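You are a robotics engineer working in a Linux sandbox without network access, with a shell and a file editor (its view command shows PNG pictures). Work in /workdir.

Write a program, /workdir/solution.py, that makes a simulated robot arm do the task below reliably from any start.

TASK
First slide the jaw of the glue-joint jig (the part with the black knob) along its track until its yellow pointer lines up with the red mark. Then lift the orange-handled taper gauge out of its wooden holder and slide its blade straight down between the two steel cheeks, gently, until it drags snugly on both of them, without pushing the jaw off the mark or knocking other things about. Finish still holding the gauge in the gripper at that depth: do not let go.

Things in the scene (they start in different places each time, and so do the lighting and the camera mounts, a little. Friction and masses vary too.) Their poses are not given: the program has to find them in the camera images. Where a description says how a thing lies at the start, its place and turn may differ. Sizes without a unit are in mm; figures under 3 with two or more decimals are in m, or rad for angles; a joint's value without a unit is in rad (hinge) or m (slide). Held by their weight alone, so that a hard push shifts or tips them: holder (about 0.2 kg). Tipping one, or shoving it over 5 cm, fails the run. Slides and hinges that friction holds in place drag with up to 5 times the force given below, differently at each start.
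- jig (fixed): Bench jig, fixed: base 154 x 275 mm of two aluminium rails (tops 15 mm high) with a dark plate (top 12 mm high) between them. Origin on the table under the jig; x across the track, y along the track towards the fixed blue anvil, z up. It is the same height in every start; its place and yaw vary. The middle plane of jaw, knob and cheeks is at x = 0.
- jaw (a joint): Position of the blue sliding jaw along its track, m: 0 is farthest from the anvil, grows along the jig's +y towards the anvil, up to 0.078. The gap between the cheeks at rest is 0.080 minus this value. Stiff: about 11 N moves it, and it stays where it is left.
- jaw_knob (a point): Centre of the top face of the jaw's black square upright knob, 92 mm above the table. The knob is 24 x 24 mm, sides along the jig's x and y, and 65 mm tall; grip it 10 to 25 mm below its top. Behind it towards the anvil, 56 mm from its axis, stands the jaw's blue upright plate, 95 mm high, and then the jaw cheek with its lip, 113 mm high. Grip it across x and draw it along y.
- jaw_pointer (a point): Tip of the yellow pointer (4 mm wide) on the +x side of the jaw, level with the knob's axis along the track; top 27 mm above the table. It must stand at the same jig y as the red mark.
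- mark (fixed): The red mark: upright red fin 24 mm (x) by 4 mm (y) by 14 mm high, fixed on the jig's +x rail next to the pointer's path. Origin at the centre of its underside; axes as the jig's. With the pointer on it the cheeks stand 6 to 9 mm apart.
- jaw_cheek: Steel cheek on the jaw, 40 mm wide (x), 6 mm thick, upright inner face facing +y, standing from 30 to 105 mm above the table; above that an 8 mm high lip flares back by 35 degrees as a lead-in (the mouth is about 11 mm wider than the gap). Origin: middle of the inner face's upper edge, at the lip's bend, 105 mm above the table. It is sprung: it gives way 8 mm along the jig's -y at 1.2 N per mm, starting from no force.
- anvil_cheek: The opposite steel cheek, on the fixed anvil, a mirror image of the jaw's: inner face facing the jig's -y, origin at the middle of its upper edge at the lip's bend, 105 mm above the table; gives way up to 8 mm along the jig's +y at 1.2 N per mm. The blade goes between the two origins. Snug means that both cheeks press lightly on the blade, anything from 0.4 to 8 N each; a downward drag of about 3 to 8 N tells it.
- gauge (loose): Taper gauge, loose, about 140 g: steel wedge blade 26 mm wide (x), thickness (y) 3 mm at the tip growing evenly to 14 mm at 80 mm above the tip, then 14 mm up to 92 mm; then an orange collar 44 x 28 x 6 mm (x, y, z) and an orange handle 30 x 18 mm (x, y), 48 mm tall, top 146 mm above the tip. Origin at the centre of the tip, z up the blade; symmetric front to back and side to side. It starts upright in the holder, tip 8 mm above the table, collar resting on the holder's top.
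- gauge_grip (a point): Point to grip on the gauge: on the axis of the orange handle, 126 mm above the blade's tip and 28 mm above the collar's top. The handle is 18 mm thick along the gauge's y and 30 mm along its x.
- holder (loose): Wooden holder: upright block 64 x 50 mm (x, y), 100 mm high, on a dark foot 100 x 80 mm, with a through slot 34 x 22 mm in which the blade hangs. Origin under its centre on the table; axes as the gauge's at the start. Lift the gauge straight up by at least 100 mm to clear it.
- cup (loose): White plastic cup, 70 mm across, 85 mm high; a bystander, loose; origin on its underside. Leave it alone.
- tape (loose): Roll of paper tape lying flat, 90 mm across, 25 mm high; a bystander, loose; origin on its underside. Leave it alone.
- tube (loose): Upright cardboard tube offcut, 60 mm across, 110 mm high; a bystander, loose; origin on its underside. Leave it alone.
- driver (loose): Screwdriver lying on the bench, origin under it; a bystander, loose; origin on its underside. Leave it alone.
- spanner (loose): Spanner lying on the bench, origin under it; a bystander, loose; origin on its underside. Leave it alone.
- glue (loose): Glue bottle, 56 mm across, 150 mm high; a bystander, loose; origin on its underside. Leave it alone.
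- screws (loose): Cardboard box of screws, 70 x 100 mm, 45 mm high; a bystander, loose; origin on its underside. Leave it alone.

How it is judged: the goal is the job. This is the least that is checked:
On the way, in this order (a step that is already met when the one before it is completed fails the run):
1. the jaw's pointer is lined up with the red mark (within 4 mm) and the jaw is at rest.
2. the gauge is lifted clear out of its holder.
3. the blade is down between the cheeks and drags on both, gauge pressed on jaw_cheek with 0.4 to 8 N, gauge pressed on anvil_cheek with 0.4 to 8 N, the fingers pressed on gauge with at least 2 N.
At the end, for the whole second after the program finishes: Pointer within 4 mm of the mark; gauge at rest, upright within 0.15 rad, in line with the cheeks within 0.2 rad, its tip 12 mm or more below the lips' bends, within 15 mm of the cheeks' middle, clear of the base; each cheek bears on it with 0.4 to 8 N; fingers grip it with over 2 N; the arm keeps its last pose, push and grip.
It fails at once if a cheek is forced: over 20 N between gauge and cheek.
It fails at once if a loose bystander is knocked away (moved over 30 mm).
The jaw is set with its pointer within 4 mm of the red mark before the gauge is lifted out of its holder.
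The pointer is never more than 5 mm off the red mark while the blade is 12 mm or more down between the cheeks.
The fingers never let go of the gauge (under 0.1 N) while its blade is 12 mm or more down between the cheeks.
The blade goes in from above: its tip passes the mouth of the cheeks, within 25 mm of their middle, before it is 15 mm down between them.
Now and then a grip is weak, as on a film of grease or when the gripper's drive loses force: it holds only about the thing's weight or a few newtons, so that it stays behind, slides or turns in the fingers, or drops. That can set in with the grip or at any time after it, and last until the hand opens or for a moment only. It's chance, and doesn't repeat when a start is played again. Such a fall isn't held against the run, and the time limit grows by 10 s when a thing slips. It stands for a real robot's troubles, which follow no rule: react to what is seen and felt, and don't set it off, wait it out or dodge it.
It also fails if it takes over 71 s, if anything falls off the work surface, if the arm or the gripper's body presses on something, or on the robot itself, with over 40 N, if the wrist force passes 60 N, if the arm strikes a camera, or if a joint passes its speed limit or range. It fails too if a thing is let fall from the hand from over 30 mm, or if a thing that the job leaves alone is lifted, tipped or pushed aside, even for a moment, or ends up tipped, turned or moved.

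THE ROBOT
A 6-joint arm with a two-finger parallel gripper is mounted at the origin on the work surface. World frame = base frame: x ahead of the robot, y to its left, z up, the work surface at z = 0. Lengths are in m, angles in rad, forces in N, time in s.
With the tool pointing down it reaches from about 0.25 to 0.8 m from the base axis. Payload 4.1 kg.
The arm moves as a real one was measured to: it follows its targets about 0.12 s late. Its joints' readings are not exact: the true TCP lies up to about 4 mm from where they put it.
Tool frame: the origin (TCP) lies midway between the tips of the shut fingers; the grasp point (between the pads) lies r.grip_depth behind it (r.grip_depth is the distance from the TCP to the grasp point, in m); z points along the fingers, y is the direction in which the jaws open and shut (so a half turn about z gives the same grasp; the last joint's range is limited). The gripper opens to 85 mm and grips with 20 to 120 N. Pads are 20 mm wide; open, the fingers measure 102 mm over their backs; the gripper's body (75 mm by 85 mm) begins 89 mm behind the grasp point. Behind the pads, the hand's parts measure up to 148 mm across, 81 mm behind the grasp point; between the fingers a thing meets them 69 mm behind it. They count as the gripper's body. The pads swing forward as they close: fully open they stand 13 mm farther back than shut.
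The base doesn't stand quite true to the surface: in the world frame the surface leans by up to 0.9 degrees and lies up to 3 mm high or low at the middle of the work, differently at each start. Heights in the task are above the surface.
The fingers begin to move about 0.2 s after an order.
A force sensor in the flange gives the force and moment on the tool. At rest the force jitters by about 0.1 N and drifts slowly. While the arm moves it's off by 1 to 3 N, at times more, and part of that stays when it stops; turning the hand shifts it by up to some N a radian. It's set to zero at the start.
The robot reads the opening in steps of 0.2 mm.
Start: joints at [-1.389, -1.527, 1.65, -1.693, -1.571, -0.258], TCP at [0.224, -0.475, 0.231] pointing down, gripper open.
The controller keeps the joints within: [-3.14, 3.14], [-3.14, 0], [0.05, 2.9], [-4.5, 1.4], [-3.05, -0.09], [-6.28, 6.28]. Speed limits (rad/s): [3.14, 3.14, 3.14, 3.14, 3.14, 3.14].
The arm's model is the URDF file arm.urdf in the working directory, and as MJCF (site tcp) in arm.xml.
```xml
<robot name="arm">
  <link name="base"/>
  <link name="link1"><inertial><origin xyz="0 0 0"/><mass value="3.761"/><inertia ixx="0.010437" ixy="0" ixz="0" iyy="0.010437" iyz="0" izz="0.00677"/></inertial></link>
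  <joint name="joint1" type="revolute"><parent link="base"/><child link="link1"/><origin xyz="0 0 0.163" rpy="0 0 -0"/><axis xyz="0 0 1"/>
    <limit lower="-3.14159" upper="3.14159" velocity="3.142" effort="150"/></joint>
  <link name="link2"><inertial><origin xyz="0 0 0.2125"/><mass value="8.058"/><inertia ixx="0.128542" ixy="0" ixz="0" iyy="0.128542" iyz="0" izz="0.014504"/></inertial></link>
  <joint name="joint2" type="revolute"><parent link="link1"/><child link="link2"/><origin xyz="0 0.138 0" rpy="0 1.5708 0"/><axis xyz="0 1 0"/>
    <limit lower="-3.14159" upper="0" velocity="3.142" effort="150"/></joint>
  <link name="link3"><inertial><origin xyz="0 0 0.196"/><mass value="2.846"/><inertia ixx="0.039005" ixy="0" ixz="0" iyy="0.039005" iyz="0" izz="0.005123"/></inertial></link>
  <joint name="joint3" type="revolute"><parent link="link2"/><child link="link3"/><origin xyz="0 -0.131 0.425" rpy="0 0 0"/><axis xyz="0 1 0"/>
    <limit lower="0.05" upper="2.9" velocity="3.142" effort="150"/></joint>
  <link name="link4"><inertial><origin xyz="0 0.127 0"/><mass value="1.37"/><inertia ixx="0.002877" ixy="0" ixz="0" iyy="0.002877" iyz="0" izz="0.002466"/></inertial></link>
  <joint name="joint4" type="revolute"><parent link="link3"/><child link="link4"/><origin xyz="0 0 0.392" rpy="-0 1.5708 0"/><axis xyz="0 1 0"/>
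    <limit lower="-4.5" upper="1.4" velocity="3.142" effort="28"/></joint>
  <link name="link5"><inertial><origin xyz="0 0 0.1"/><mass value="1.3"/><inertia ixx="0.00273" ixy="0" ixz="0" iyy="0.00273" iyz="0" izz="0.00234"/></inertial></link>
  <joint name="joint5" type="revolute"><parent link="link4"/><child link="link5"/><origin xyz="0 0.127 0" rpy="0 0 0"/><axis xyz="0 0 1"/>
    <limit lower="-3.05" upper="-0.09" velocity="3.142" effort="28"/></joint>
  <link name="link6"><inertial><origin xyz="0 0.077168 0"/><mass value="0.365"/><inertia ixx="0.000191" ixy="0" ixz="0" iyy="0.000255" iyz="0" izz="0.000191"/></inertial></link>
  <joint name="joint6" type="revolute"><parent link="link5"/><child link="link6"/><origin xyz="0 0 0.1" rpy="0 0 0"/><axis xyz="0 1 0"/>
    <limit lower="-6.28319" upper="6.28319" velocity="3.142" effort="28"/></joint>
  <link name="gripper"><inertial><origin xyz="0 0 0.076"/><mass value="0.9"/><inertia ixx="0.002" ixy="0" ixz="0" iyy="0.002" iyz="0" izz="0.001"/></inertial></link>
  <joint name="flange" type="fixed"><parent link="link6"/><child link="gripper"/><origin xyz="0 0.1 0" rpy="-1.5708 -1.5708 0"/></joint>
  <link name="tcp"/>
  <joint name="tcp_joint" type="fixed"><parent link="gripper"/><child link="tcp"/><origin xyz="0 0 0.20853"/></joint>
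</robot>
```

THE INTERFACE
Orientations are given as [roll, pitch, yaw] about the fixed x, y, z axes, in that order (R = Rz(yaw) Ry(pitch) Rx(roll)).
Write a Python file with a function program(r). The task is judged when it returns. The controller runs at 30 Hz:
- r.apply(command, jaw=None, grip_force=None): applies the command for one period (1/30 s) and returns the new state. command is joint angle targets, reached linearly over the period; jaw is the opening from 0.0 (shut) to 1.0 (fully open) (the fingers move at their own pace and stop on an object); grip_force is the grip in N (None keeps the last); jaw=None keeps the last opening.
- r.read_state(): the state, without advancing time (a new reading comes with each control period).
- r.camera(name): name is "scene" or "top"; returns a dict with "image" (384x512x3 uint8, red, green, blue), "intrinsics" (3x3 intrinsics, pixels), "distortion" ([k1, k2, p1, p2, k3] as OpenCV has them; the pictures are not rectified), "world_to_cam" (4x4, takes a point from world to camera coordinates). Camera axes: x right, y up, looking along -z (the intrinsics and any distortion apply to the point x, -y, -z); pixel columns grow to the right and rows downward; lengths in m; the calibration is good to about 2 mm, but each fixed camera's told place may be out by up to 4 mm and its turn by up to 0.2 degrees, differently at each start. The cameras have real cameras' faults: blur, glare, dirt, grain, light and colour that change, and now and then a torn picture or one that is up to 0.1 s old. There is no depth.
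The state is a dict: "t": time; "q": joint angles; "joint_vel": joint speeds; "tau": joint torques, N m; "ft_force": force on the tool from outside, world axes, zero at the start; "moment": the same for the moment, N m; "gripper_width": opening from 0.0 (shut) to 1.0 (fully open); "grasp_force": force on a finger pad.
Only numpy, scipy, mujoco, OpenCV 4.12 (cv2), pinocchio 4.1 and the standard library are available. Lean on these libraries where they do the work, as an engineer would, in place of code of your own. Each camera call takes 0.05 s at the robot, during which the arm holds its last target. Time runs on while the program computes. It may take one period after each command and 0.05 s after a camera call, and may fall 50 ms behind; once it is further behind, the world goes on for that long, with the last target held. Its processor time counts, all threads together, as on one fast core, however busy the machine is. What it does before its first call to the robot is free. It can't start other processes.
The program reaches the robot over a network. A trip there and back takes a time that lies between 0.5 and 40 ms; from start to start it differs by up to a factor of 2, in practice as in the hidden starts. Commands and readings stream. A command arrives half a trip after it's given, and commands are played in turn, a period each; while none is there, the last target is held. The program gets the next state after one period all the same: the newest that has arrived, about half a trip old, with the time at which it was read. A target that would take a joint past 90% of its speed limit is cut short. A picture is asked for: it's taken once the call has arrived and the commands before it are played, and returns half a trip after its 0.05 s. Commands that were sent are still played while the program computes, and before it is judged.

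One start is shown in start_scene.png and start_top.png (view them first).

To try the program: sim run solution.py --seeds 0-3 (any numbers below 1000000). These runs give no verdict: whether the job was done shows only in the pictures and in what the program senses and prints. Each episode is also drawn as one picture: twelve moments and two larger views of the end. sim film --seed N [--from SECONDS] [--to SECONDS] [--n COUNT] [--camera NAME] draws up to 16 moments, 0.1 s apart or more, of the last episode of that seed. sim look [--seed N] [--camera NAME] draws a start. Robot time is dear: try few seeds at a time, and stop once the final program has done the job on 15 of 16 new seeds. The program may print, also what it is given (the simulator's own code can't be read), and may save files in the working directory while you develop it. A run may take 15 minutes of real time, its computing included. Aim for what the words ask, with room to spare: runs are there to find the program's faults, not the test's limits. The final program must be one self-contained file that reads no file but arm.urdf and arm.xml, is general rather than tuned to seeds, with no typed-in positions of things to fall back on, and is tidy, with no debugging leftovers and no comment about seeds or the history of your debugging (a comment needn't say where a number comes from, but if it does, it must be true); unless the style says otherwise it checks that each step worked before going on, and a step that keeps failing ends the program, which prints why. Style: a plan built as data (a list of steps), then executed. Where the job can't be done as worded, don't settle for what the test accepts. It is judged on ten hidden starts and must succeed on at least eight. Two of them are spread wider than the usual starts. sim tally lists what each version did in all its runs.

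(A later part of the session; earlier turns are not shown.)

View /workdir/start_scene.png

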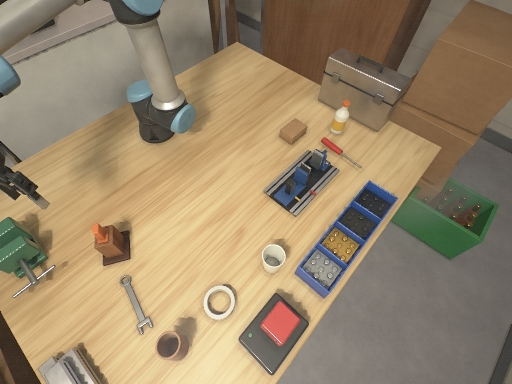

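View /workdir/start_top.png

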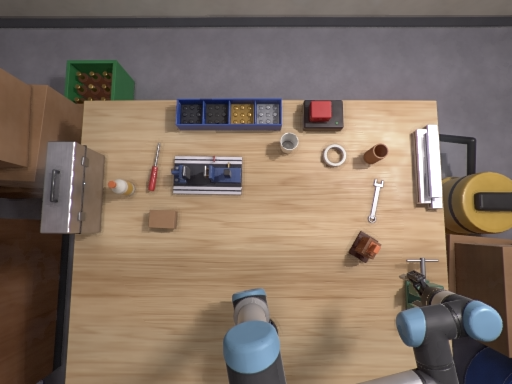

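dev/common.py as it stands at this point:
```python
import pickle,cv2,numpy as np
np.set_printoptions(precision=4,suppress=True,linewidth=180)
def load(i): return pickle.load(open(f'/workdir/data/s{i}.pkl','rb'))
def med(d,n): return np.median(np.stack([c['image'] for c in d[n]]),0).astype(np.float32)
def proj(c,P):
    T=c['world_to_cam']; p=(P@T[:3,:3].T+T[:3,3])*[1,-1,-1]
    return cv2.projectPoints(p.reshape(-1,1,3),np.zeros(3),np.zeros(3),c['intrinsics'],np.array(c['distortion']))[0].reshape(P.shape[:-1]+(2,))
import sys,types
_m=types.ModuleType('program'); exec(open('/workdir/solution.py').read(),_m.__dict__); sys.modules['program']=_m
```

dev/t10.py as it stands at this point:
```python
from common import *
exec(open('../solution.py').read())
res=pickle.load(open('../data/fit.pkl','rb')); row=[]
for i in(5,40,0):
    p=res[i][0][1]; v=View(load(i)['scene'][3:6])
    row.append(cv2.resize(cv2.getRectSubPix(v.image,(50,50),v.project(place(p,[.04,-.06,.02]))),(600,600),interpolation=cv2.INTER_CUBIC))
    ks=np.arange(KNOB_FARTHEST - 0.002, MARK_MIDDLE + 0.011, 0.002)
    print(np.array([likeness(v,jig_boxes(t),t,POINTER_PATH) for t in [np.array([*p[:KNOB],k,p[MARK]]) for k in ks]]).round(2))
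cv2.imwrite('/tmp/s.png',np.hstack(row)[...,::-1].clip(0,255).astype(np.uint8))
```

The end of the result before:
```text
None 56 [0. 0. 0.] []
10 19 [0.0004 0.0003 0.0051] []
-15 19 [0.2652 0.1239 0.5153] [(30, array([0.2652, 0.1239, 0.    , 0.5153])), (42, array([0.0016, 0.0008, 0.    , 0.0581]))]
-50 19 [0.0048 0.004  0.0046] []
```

```bash
cd /workdir; sim run solution.py --seeds 100-107 | tee /tmp/f1.log | grep -v "printed\|grip_knob: 9\|grip_knob: 10\|grip_gauge: 69\|gauge: done"
```

```text
seed 100: ran (39.99 s, 1.72 s of it while the program computed)
  peaks (forces smoothed over 0.04 s; joint_speed as a share of its limit): {'wrist_N': 17.82, 'joint_speed': 0.57}
      0.8 s  survey: jig at [ 0.603  0.129 -0.231], holder at [ 0.421 -0.232 -0.06 ], pointer -32.5 mm from the mark
     13.9 s  feel_knob: it is [-2.2  3.5 -1.3] mm from where the cameras put it
     18.3 s  slide_jaw: drag 12 N
     21.4 s  confirm_pointer: pointer -0.8 mm from the mark
     28.8 s  aim_gauge: it hangs 6 mm aside, -4 mm low, tilted 0.03 rad
     36.5 s  insert_blade: 73 mm down, drag 2.3 N
     38.4 s  confirm_snug: 2.0 cheek springs felt, their forces differ by 0.0 N, grip 69 N
     38.7 s  confirm_jaw_stayed: pointer -1.4 mm from the mark
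    Finished: the gauge is held snug between the cheeks.
seed 101: ran (41.03 s, 1.59 s of it while the program computed)
  peaks (forces smoothed over 0.04 s; joint_speed as a share of its limit): {'wrist_N': 22.2, 'joint_speed': 0.51}
      0.9 s  survey: jig at [0.521 0.088 0.047], holder at [ 0.45  -0.402  0.157], pointer -57.6 mm from the mark
     13.5 s  feel_knob: it is [-4.5  2.  -2.4] mm from where the cameras put it
     18.7 s  slide_jaw: drag 12 N
     22.1 s  confirm_pointer: pointer -0.2 mm from the mark
     29.8 s  aim_gauge: it hangs 2 mm aside, -4 mm low, tilted -0.03 rad
     37.6 s  insert_blade: 73 mm down, drag 2.4 N
     39.4 s  confirm_snug: 1.9 cheek springs felt, their forces differ by 0.0 N, grip 69 N
     39.7 s  confirm_jaw_stayed: pointer +0.4 mm from the mark
    Finished: the gauge is held snug between the cheeks.
seed 102: ran (42.28 s, 1.43 s of it while the program computed)
  peaks (forces smoothed over 0.04 s; joint_speed as a share of its limit): {'wrist_N': 22.89, 'joint_speed': 0.58}
      0.9 s  survey: jig at [ 0.503  0.14  -0.098], holder at [ 0.517 -0.316  0.171], pointer -48.5 mm from the mark
     13.3 s  feel_knob: it is [-2.6  0.1 -1.8] mm from where the cameras put it
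     18.2 s  slide_jaw: drag 12 N
     21.4 s  confirm_pointer: pointer +0.5 mm from the mark
     23.9 s  grip_gauge: FAILED, the grip is only 4 N
     23.9 s  revise_grip: done
     31.1 s  aim_gauge: it hangs 4 mm aside, 0 mm low, tilted 0.00 rad
     38.8 s  insert_blade: 73 mm down, drag 2.6 N
     40.6 s  confirm_snug: 1.9 cheek springs felt, their forces differ by 0.1 N, grip 69 N
     40.9 s  confirm_jaw_stayed: pointer +0.4 mm from the mark
    Finished: the gauge is held snug between the cheeks.
seed 103: ran (39.69 s, 2.23 s of it while the program computed)
  peaks (forces smoothed over 0.04 s; joint_speed as a share of its limit): {'wrist_N': 22.41, 'joint_speed': 0.64}
      0.8 s  survey: jig at [ 0.473 -0.063  0.181], holder at [ 0.564 -0.286  0.177], pointer -40.7 mm from the mark
     13.8 s  feel_knob: it is [-2.7  1.1 -3.4] mm from where the cameras put it
     18.5 s  slide_jaw: drag 13 N
     21.9 s  confirm_pointer: pointer -0.3 mm from the mark
     28.5 s  aim_gauge: it hangs 0 mm aside, 2 mm low, tilted 0.00 rad
     36.3 s  insert_blade: 73 mm down, drag 0.8 N
     38.1 s  confirm_snug: 1.9 cheek springs felt, their forces differ by 0.0 N, grip 69 N
     38.4 s  confirm_jaw_stayed: pointer -0.8 mm from the mark
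    Finished: the gauge is held snug between the cheeks.
seed 104: ran (40.43 s, 2.13 s of it while the program computed)
  peaks (forces smoothed over 0.04 s; joint_speed as a share of its limit): {'wrist_N': 18.4, 'joint_speed': 0.58}
      0.8 s  survey: jig at [ 0.578  0.031 -0.186], holder at [ 0.479 -0.298  0.051], pointer -55.7 mm from the mark
     14.0 s  feel_knob: it is [-1.   1.8 -1.5] mm from where the cameras put it
     19.1 s  slide_jaw: drag 12 N
     22.2 s  confirm_pointer: pointer +0.2 mm from the mark
     29.2 s  aim_gauge: it hangs 4 mm aside, -2 mm low, tilted 0.00 rad
     37.0 s  insert_blade: 73 mm down, drag 2.5 N
     38.8 s  confirm_snug: 2.0 cheek springs felt, their forces differ by 0.0 N, grip 69 N
     39.1 s  confirm_jaw_stayed: pointer +0.2 mm from the mark
    Finished: the gauge is held snug between the cheeks.
seed 105: ran (41.36 s, 1.71 s of it while the program computed)
  peaks (forces smoothed over 0.04 s; joint_speed as a share of its limit): {'wrist_N': 14.73, 'joint_speed': 0.67}
      0.8 s  survey: jig at [0.619 0.186 0.002], holder at [ 0.467 -0.409 -0.102], pointer -47.1 mm from the mark
     13.1 s  feel_knob: it is [-2.4 -2.5  2.1] mm from where the cameras put it
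     18.0 s  slide_jaw: drag 12 N
     22.0 s  confirm_pointer: pointer +0.2 mm from the mark
     30.1 s  aim_gauge: it hangs 2 mm aside, -8 mm low, tilted -0.03 rad
     37.9 s  insert_blade: 73 mm down, drag 1.4 N
     39.7 s  confirm_snug: 2.0 cheek springs felt, their forces differ by 0.0 N, grip 69 N
     40.0 s  confirm_jaw_stayed: pointer +0.1 mm from the mark
    Finished: the gauge is held snug between the cheeks.
seed 106: ran (40.09 s, 1.63 s of it while the program computed)
  peaks (forces smoothed over 0.04 s; joint_speed as a share of its limit): {'wrist_N': 21.1, 'joint_speed': 0.64}
      0.9 s  survey: jig at [ 0.566  0.016 -0.017], holder at [ 0.53  -0.281 -0.665], pointer -62.5 mm from the mark
     13.5 s  feel_knob: it is [-1.5  2.5 -0.7] mm from where the cameras put it
     18.8 s  slide_jaw: drag 12 N
     21.9 s  confirm_pointer: pointer -0.1 mm from the mark
     28.8 s  aim_gauge: it hangs 0 mm aside, 0 mm low, tilted 0.00 rad
     36.6 s  insert_blade: 73 mm down, drag 1.5 N
     38.4 s  confirm_snug: 1.9 cheek springs felt, their forces differ by 0.0 N, grip 69 N
     38.8 s  confirm_jaw_stayed: pointer -0.8 mm from the mark
    Finished: the gauge is held snug between the cheeks.
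seed 107: ran (39.57 s, 1.62 s of it while the program computed)
  peaks (forces smoothed over 0.04 s; joint_speed as a share of its limit): {'wrist_N': 20.16, 'joint_speed': 0.64}
      0.9 s  survey: jig at [0.52  0.079 0.117], holder at [ 0.409 -0.232 -0.268], pointer -25.9 mm from the mark
     13.7 s  feel_knob: it is [-5.1  5.6 -0.8] mm from where the cameras put it
     17.9 s  slide_jaw: drag 12 N
     21.4 s  confirm_pointer: pointer -0.7 mm from the mark
     28.4 s  aim_gauge: it hangs 4 mm aside, -4 mm low, tilted 0.00 rad
     36.1 s  insert_blade: 73 mm down, drag 1.4 N
     38.0 s  confirm_snug: 2.0 cheek springs felt, their forces differ by 0.0 N, grip 69 N
     38.2 s  confirm_jaw_stayed: pointer -0.3 mm from the mark
    Finished: the gauge is held snug between the cheeks.
seed 100 drawn, picture: /workdir/pics/film_92_100.png
seed 101 drawn, picture: /workdir/pics/film_92_101.png
seed 102 drawn, picture: /workdir/pics/film_92_102.png
seed 103 drawn, picture: /workdir/pics/film_92_103.png
seed 104 drawn, picture: /workdir/pics/film_92_104.png
seed 105 drawn, picture: /workdir/pics/film_92_105.png
seed 106 drawn, picture: /workdir/pics/film_92_106.png
seed 107 drawn, picture: /workdir/pics/film_92_107.png
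8 run
```

```bash
cd /workdir; sim run solution.py --seeds 108-115 | tee /tmp/f2.log | grep -v "printed\|grip_knob: 9\|grip_knob: 10\|grip_gauge: 69\|gauge: done\|survey\|feel_knob:"
```

View /workdir/pics/film_92_102.png

```text
seed 108: ran (39.17 s, 1.94 s of it while the program computed)
  peaks (forces smoothed over 0.04 s; joint_speed as a share of its limit): {'wrist_N': 25.72, 'joint_speed': 0.58}
     18.0 s  slide_jaw: drag 12 N
     21.0 s  confirm_pointer: pointer +0.2 mm from the mark
     27.9 s  aim_gauge: it hangs 0 mm aside, -6 mm low, tilted -0.03 rad
     35.7 s  insert_blade: 73 mm down, drag 1.0 N
     37.5 s  confirm_snug: 2.0 cheek springs felt, their forces differ by 0.0 N, grip 69 N
     37.8 s  confirm_jaw_stayed: pointer +0.0 mm from the mark
    Finished: the gauge is held snug between the cheeks.
seed 109: ran (41.25 s, 1.42 s of it while the program computed)
  peaks (forces smoothed over 0.04 s; joint_speed as a share of its limit): {'wrist_N': 24.63, 'joint_speed': 0.65}
     18.4 s  slide_jaw: drag 13 N
     22.2 s  confirm_pointer: pointer -0.3 mm from the mark
     30.0 s  aim_gauge: not seen clearly, taken to sit as it was gripped
     37.8 s  insert_blade: 73 mm down, drag 1.1 N
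     39.6 s  confirm_snug: 1.9 cheek springs felt, their forces differ by 0.0 N, grip 68 N
     39.9 s  confirm_jaw_stayed: pointer -0.1 mm from the mark
    Finished: the gauge is held snug between the cheeks.
seed 110: ran (42.08 s, 2.07 s of it while the program computed)
  peaks (forces smoothed over 0.04 s; joint_speed as a share of its limit): {'wrist_N': 16.57, 'joint_speed': 0.67}
     18.9 s  slide_jaw: drag 12 N
     23.0 s  confirm_pointer: pointer +0.4 mm from the mark
     30.9 s  aim_gauge: it hangs 2 mm aside, 2 mm low, tilted 0.00 rad
     38.7 s  insert_blade: 73 mm down, drag 2.9 N
     40.5 s  confirm_snug: 1.9 cheek springs felt, their forces differ by 0.0 N, grip 69 N
     40.8 s  confirm_jaw_stayed: pointer +0.8 mm from the mark
    Finished: the gauge is held snug between the cheeks.
seed 111: ran (39.3 s, 1.31 s of it while the program computed)
  peaks (forces smoothed over 0.04 s; joint_speed as a share of its limit): {'wrist_N': 22.97, 'joint_speed': 0.64}
     17.3 s  slide_jaw: drag 13 N
     20.9 s  confirm_pointer: pointer -0.1 mm from the mark
     28.1 s  aim_gauge: it hangs 0 mm aside, -8 mm low, tilted -0.05 rad
     35.8 s  insert_blade: 73 mm down, drag 1.3 N
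     37.6 s  confirm_snug: 2.0 cheek springs felt, their forces differ by 0.1 N, grip 69 N
     38.0 s  confirm_jaw_stayed: pointer -0.4 mm from the mark
    Finished: the gauge is held snug between the cheeks.
seed 112: ran (41.0 s, 1.78 s of it while the program computed)
  peaks (forces smoothed over 0.04 s; joint_speed as a share of its limit): {'wrist_N': 22.02, 'joint_speed': 0.62}
     19.0 s  slide_jaw: drag 13 N
     22.2 s  confirm_pointer: pointer +0.2 mm from the mark
     29.8 s  aim_gauge: it hangs 2 mm aside, -2 mm low, tilted -0.03 rad
     37.5 s  insert_blade: 73 mm down, drag 1.5 N
     39.4 s  confirm_snug: 2.0 cheek springs felt, their forces differ by 0.0 N, grip 69 N
     39.7 s  confirm_jaw_stayed: pointer +1.0 mm from the mark
    Finished: the gauge is held snug between the cheeks.
seed 113: ran (40.68 s, 1.55 s of it while the program computed)
  peaks (forces smoothed over 0.04 s; joint_speed as a share of its limit): {'wrist_N': 22.39, 'joint_speed': 0.66}
     18.1 s  slide_jaw: drag 12 N
     22.1 s  confirm_pointer: pointer -0.2 mm from the mark
     29.5 s  aim_gauge: it hangs 6 mm aside, -4 mm low, tilted 0.03 rad
     37.2 s  insert_blade: 73 mm down, drag 1.6 N
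     39.1 s  confirm_snug: 2.0 cheek springs felt, their forces differ by 0.0 N, grip 76 N
     39.4 s  confirm_jaw_stayed: pointer -0.7 mm from the mark
    Finished: the gauge is held snug between the cheeks.
seed 114: ran (40.3 s, 1.83 s of it while the program computed)
  peaks (forces smoothed over 0.04 s; joint_speed as a share of its limit): {'wrist_N': 18.93, 'joint_speed': 0.63}
     18.5 s  slide_jaw: drag 12 N
     21.8 s  confirm_pointer: pointer -0.5 mm from the mark
     29.1 s  aim_gauge: it hangs 0 mm aside, -6 mm low, tilted -0.03 rad
     36.9 s  insert_blade: 73 mm down, drag 0.7 N
     38.7 s  confirm_snug: 2.0 cheek springs felt, their forces differ by 0.1 N, grip 69 N
     39.0 s  confirm_jaw_stayed: pointer -0.5 mm from the mark
    Finished: the gauge is held snug between the cheeks.
seed 115: ran (43.08 s, 1.8 s of it while the program computed)
  peaks (forces smoothed over 0.04 s; joint_speed as a share of its limit): {'wrist_N': 23.76, 'joint_speed': 0.65}
     18.8 s  slide_jaw: drag 12 N
     22.5 s  confirm_pointer: pointer -0.1 mm from the mark
     25.0 s  grip_gauge: FAILED, the grip is only 32 N
     25.0 s  revise_grip: done
     31.9 s  aim_gauge: it hangs 6 mm aside, -4 mm low, tilted 0.03 rad
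     39.6 s  insert_blade: 73 mm down, drag 1.4 N
     41.5 s  confirm_snug: 2.0 cheek springs felt, their forces differ by 0.0 N, grip 69 N
     41.8 s  confirm_jaw_stayed: pointer -0.6 mm from the mark
    Finished: the gauge is held snug between the cheeks.
seed 108 drawn, picture: /workdir/pics/film_100_108.png
seed 109 drawn, picture: /workdir/pics/film_100_109.png
seed 110 drawn, picture: /workdir/pics/film_100_110.png
seed 111 drawn, picture: /workdir/pics/film_100_111.png
seed 112 drawn, picture: /workdir/pics/film_100_112.png
seed 113 drawn, picture: /workdir/pics/film_100_113.png
seed 114 drawn, picture: /workdir/pics/film_100_114.png
seed 115 drawn, picture: /workdir/pics/film_100_115.png
8 run
```

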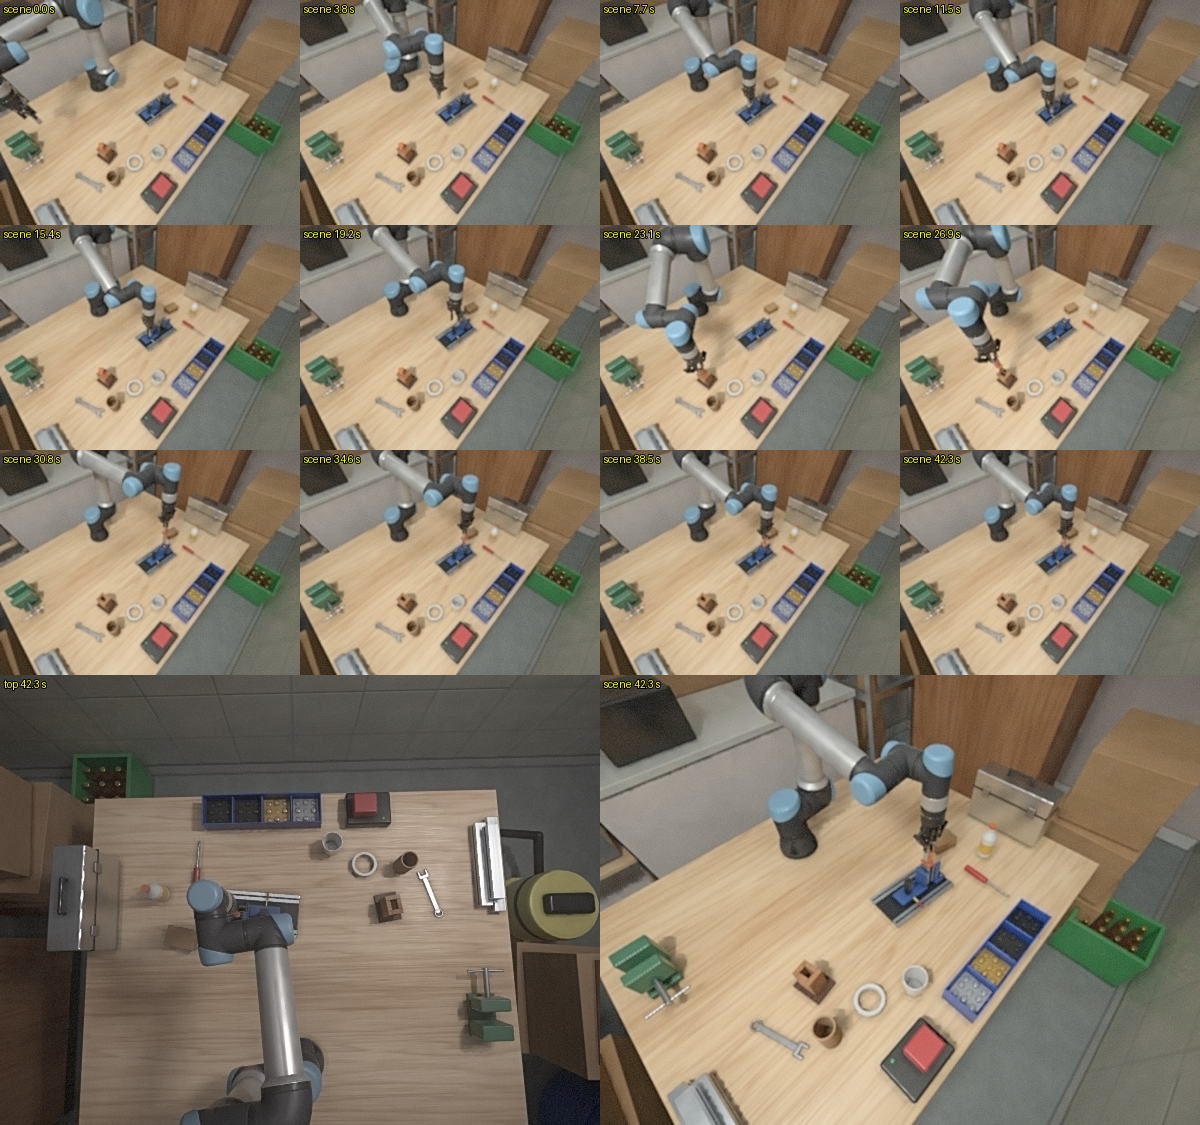

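```bash
cd /workdir; python - <<'E'
import cv2,glob,numpy as np,re
log=open('/tmp/f1.log').read()+open('/tmp/f2.log').read()
import sys; sys.path.insert(0,'dev')
from common import load,proj
c=load(0)['scene'][0]; T=[];D=[]
for s,(x,y) in zip(range(100,116),re.findall(r'jig at \[\s*(\S+)\s+(\S+)',log)):
    im=cv2.imread(glob.glob(f'pics/film_*_{s}.png')[0]); e=im[675:,600:]
    uv=proj(c,np.array([float(x),float(y)+.03,.08]))*600/512
    t=cv2.resize(cv2.getRectSubPix(e,(110,110),tuple(uv)),(440,440),interpolation=cv2.INTER_CUBIC); cv2.putText(t,str(s),(5,25),0,.8,(0,0,255),2); T.append(t)
    d=cv2.resize(cv2.addWeighted(im[:225,:300],.5,im[450:675,900:],.5,0),None,fx=1.6,fy=1.6,interpolation=cv2.INTER_CUBIC); D.append(d)
cv2.imwrite('/tmp/s.png',np.vstack([np.hstack(T[i:i+4]) for i in range(0,16,4)]))
cv2.imwrite('/tmp/d.png',np.vstack([np.hstack(D[i:i+4]) for i in range(0,16,4)]))
E
sim tally solution.py; grep -h "grip_knob\|grip_gauge" /tmp/f?.log | awk '{print $3,$4,$5}' | sort | uniq -c
```

View /tmp/s.png

View /tmp/d.png

```text
versions 1-4: 70 runs
version 5, dev/logged.py: 4 runs, on seeds 12-15; peak wrist force 19 N, highest fall 0 mm, largest shift of a thing to be left alone 0 mm
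version 6, dev/inj_16.py: 1 runs, on seeds 16; peak wrist force 16 N, highest fall 0 mm, largest shift of a thing to be left alone 0 mm
version 7, dev/inj_17.py: 1 runs, on seeds 17; peak wrist force 21 N, highest fall 0 mm, largest shift of a thing to be left alone 0 mm
version 8, dev/inj_18.py: 1 runs, on seeds 18; peak wrist force 26 N, highest fall 22 mm, largest shift of a thing to be left alone 0 mm
version 9, dev/inj_19.py: 1 runs, on seeds 19; peak wrist force 28 N, highest fall 123 mm, largest shift of a thing to be left alone 0 mm
version 10, dev/inj.py: 1 runs, on seeds 19; peak wrist force 24 N, highest fall 136 mm, largest shift of a thing to be left alone 0 mm
version 11, dev/inj.py: 1 runs, on seeds 20; peak wrist force 24 N, highest fall 54 mm, largest shift of a thing to be left alone 0 mm
version 12, dev/inj.py: 1 runs, on seeds 21; peak wrist force 28 N, highest fall 0 mm, largest shift of a thing to be left alone 0 mm
version 13, dev/inj.py: 1 runs, on seeds 19; peak wrist force 24 N, highest fall 110 mm, largest shift of a thing to be left alone 0 mm
version 14, dev/inj.py: 1 runs, on seeds 20; peak wrist force 22 N, highest fall 48 mm, largest shift of a thing to be left alone 0 mm
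version 15, dev/inj.py: 1 runs, on seeds 25; peak wrist force 26 N, highest fall 128 mm, largest shift of a thing to be left alone 0 mm
version 16, solution.py as it stands: 16 runs, on seeds 100-115; peak wrist force 26 N, highest fall 0 mm, largest shift of a thing to be left alone 0 mm
     16 grip_gauge: 69 N
      2 grip_gauge: FAILED, the
     16 grip_knob: 99 N
```

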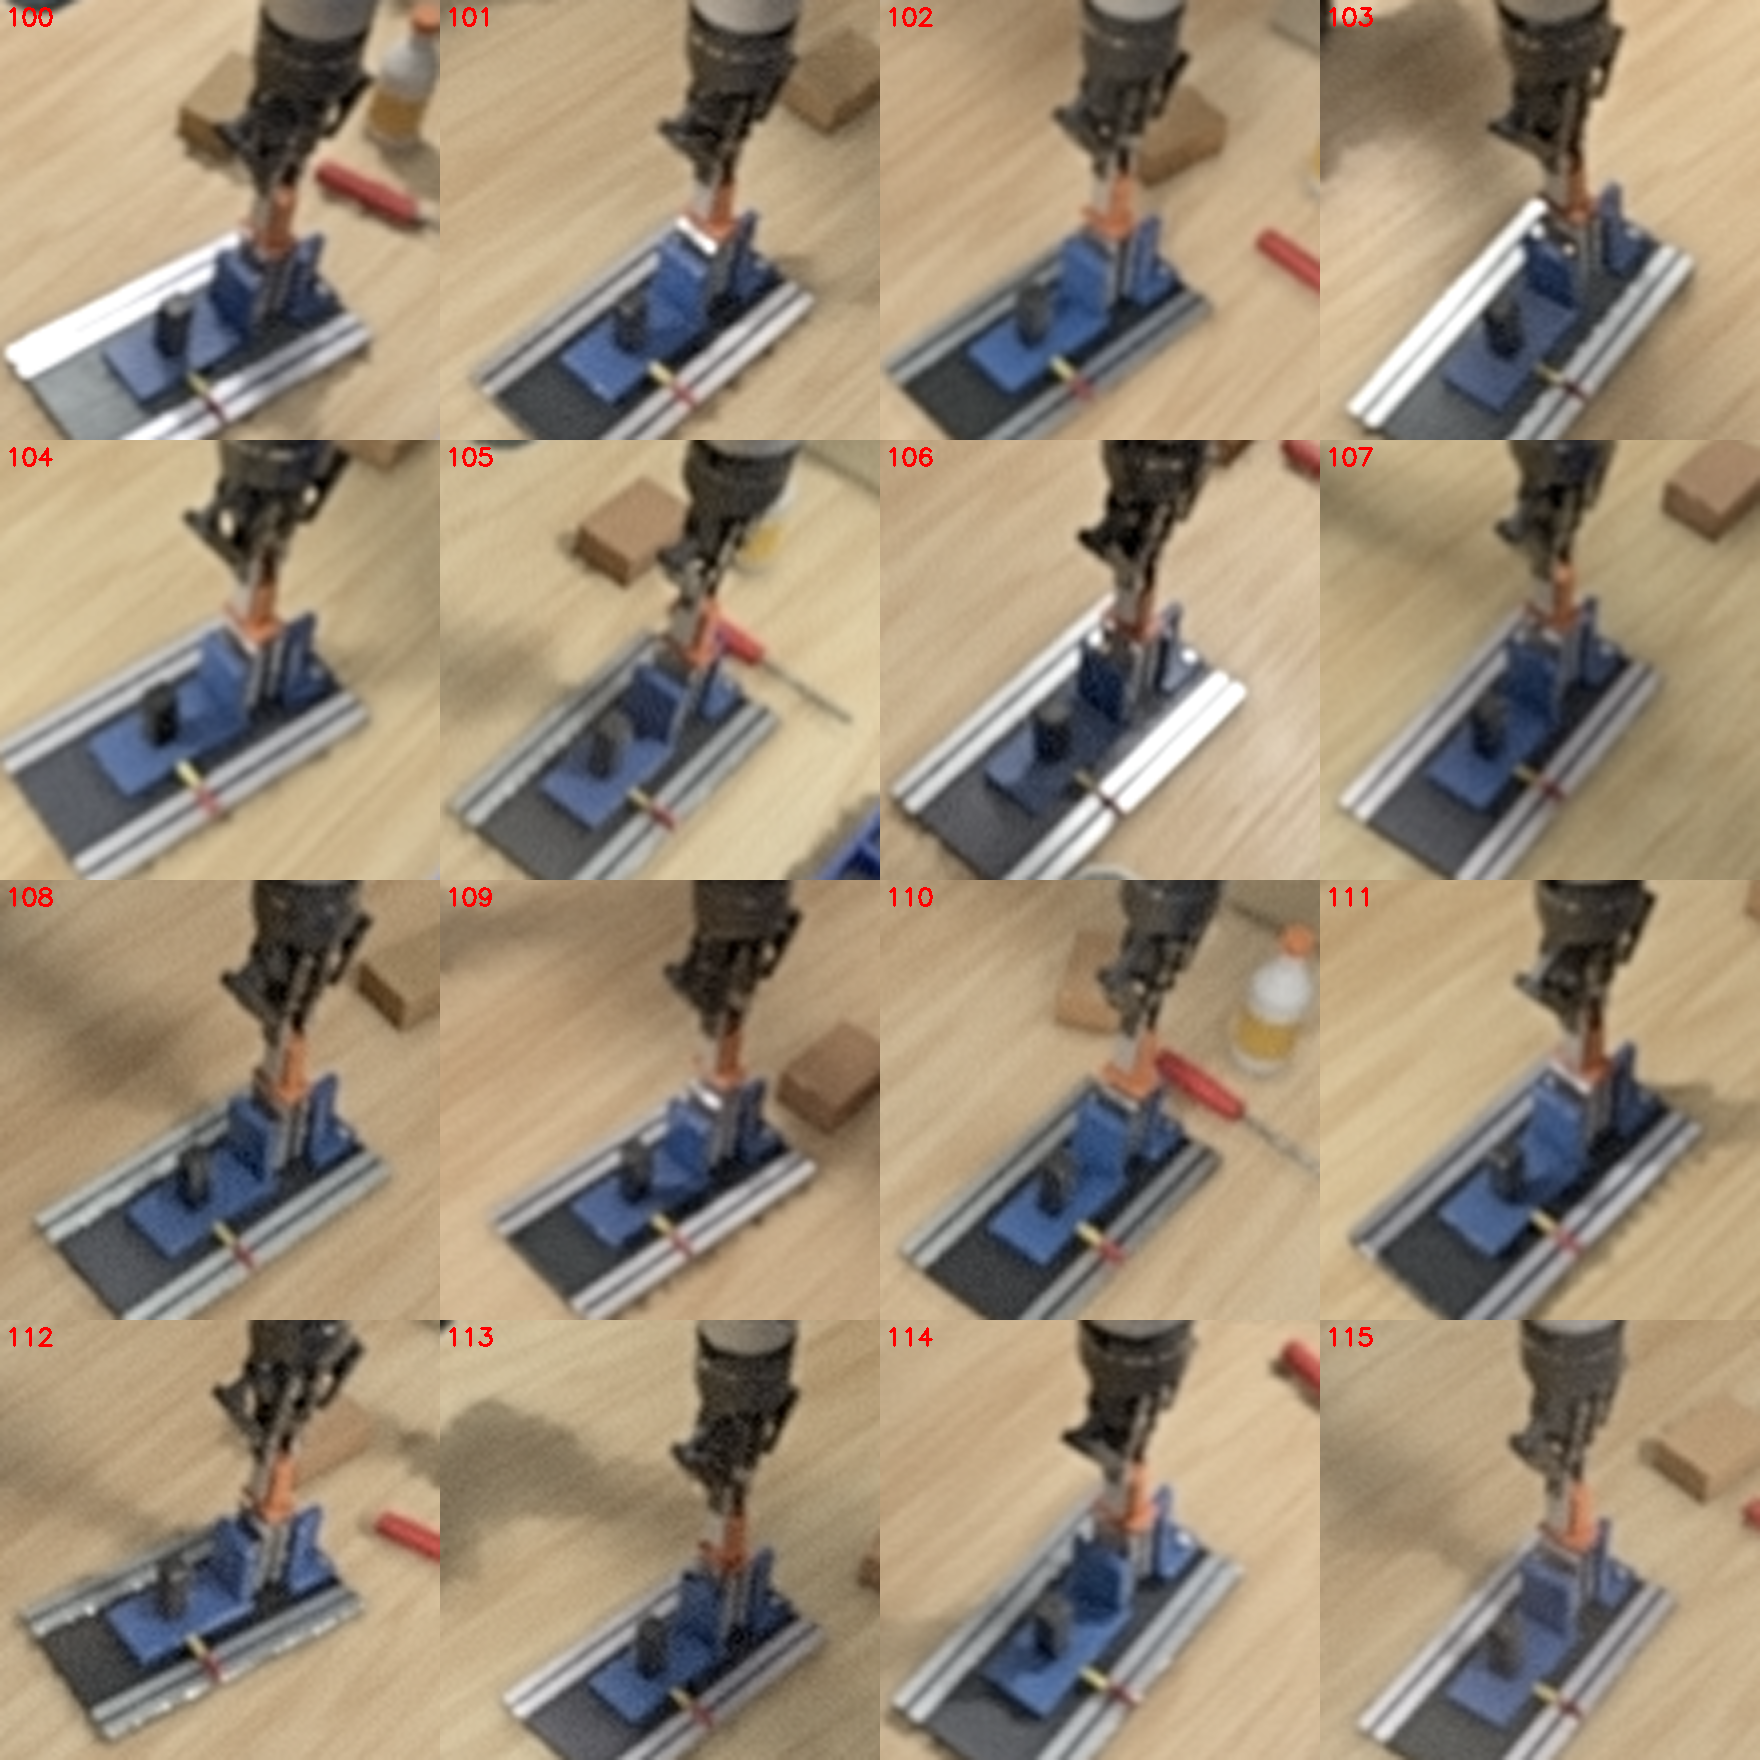

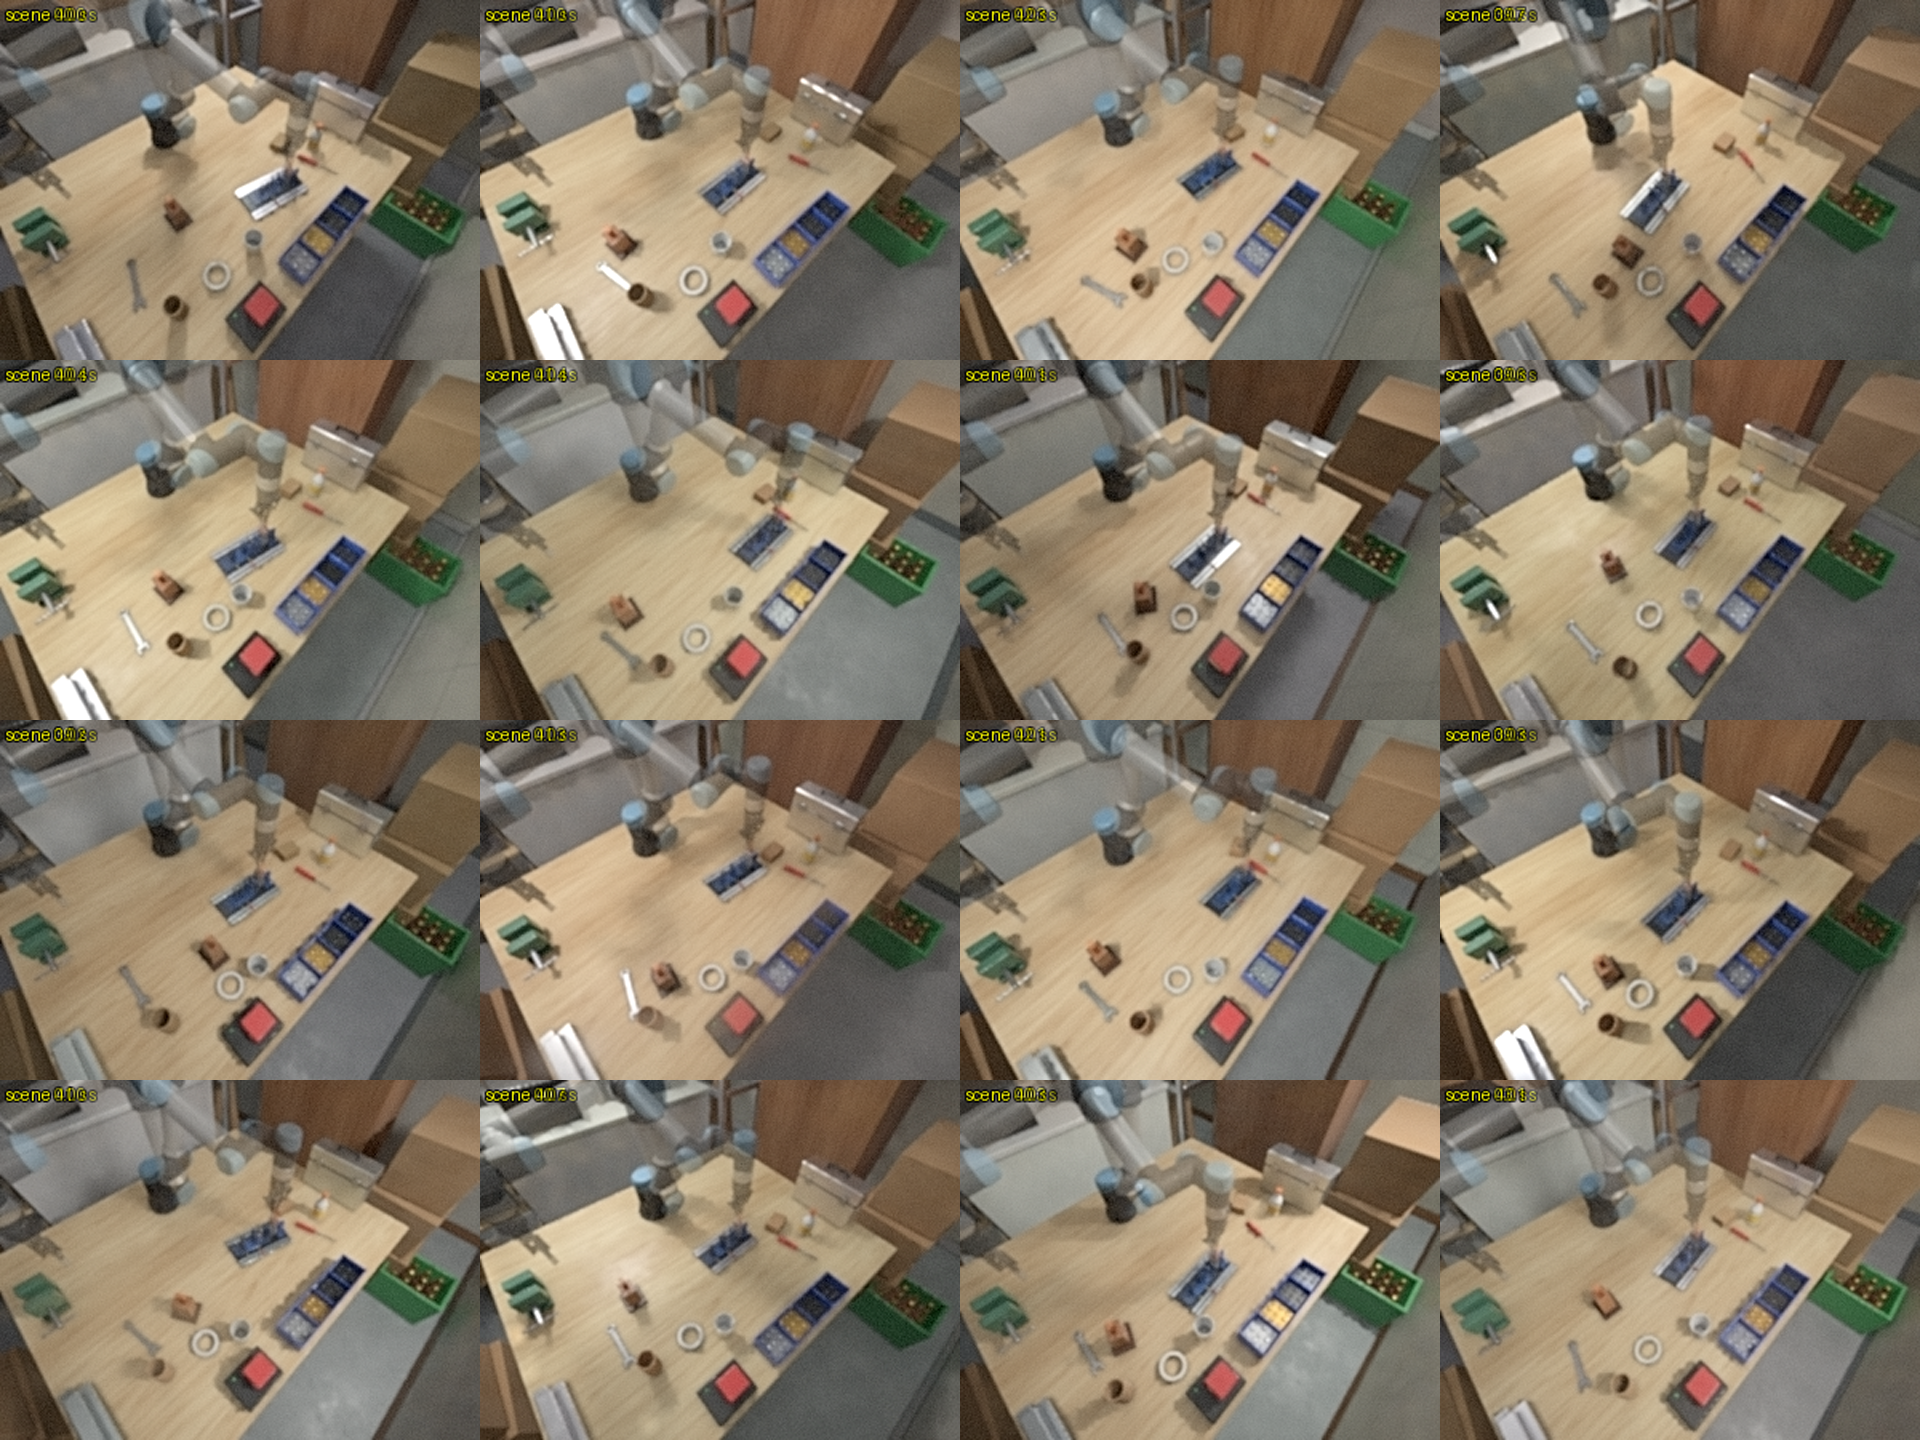

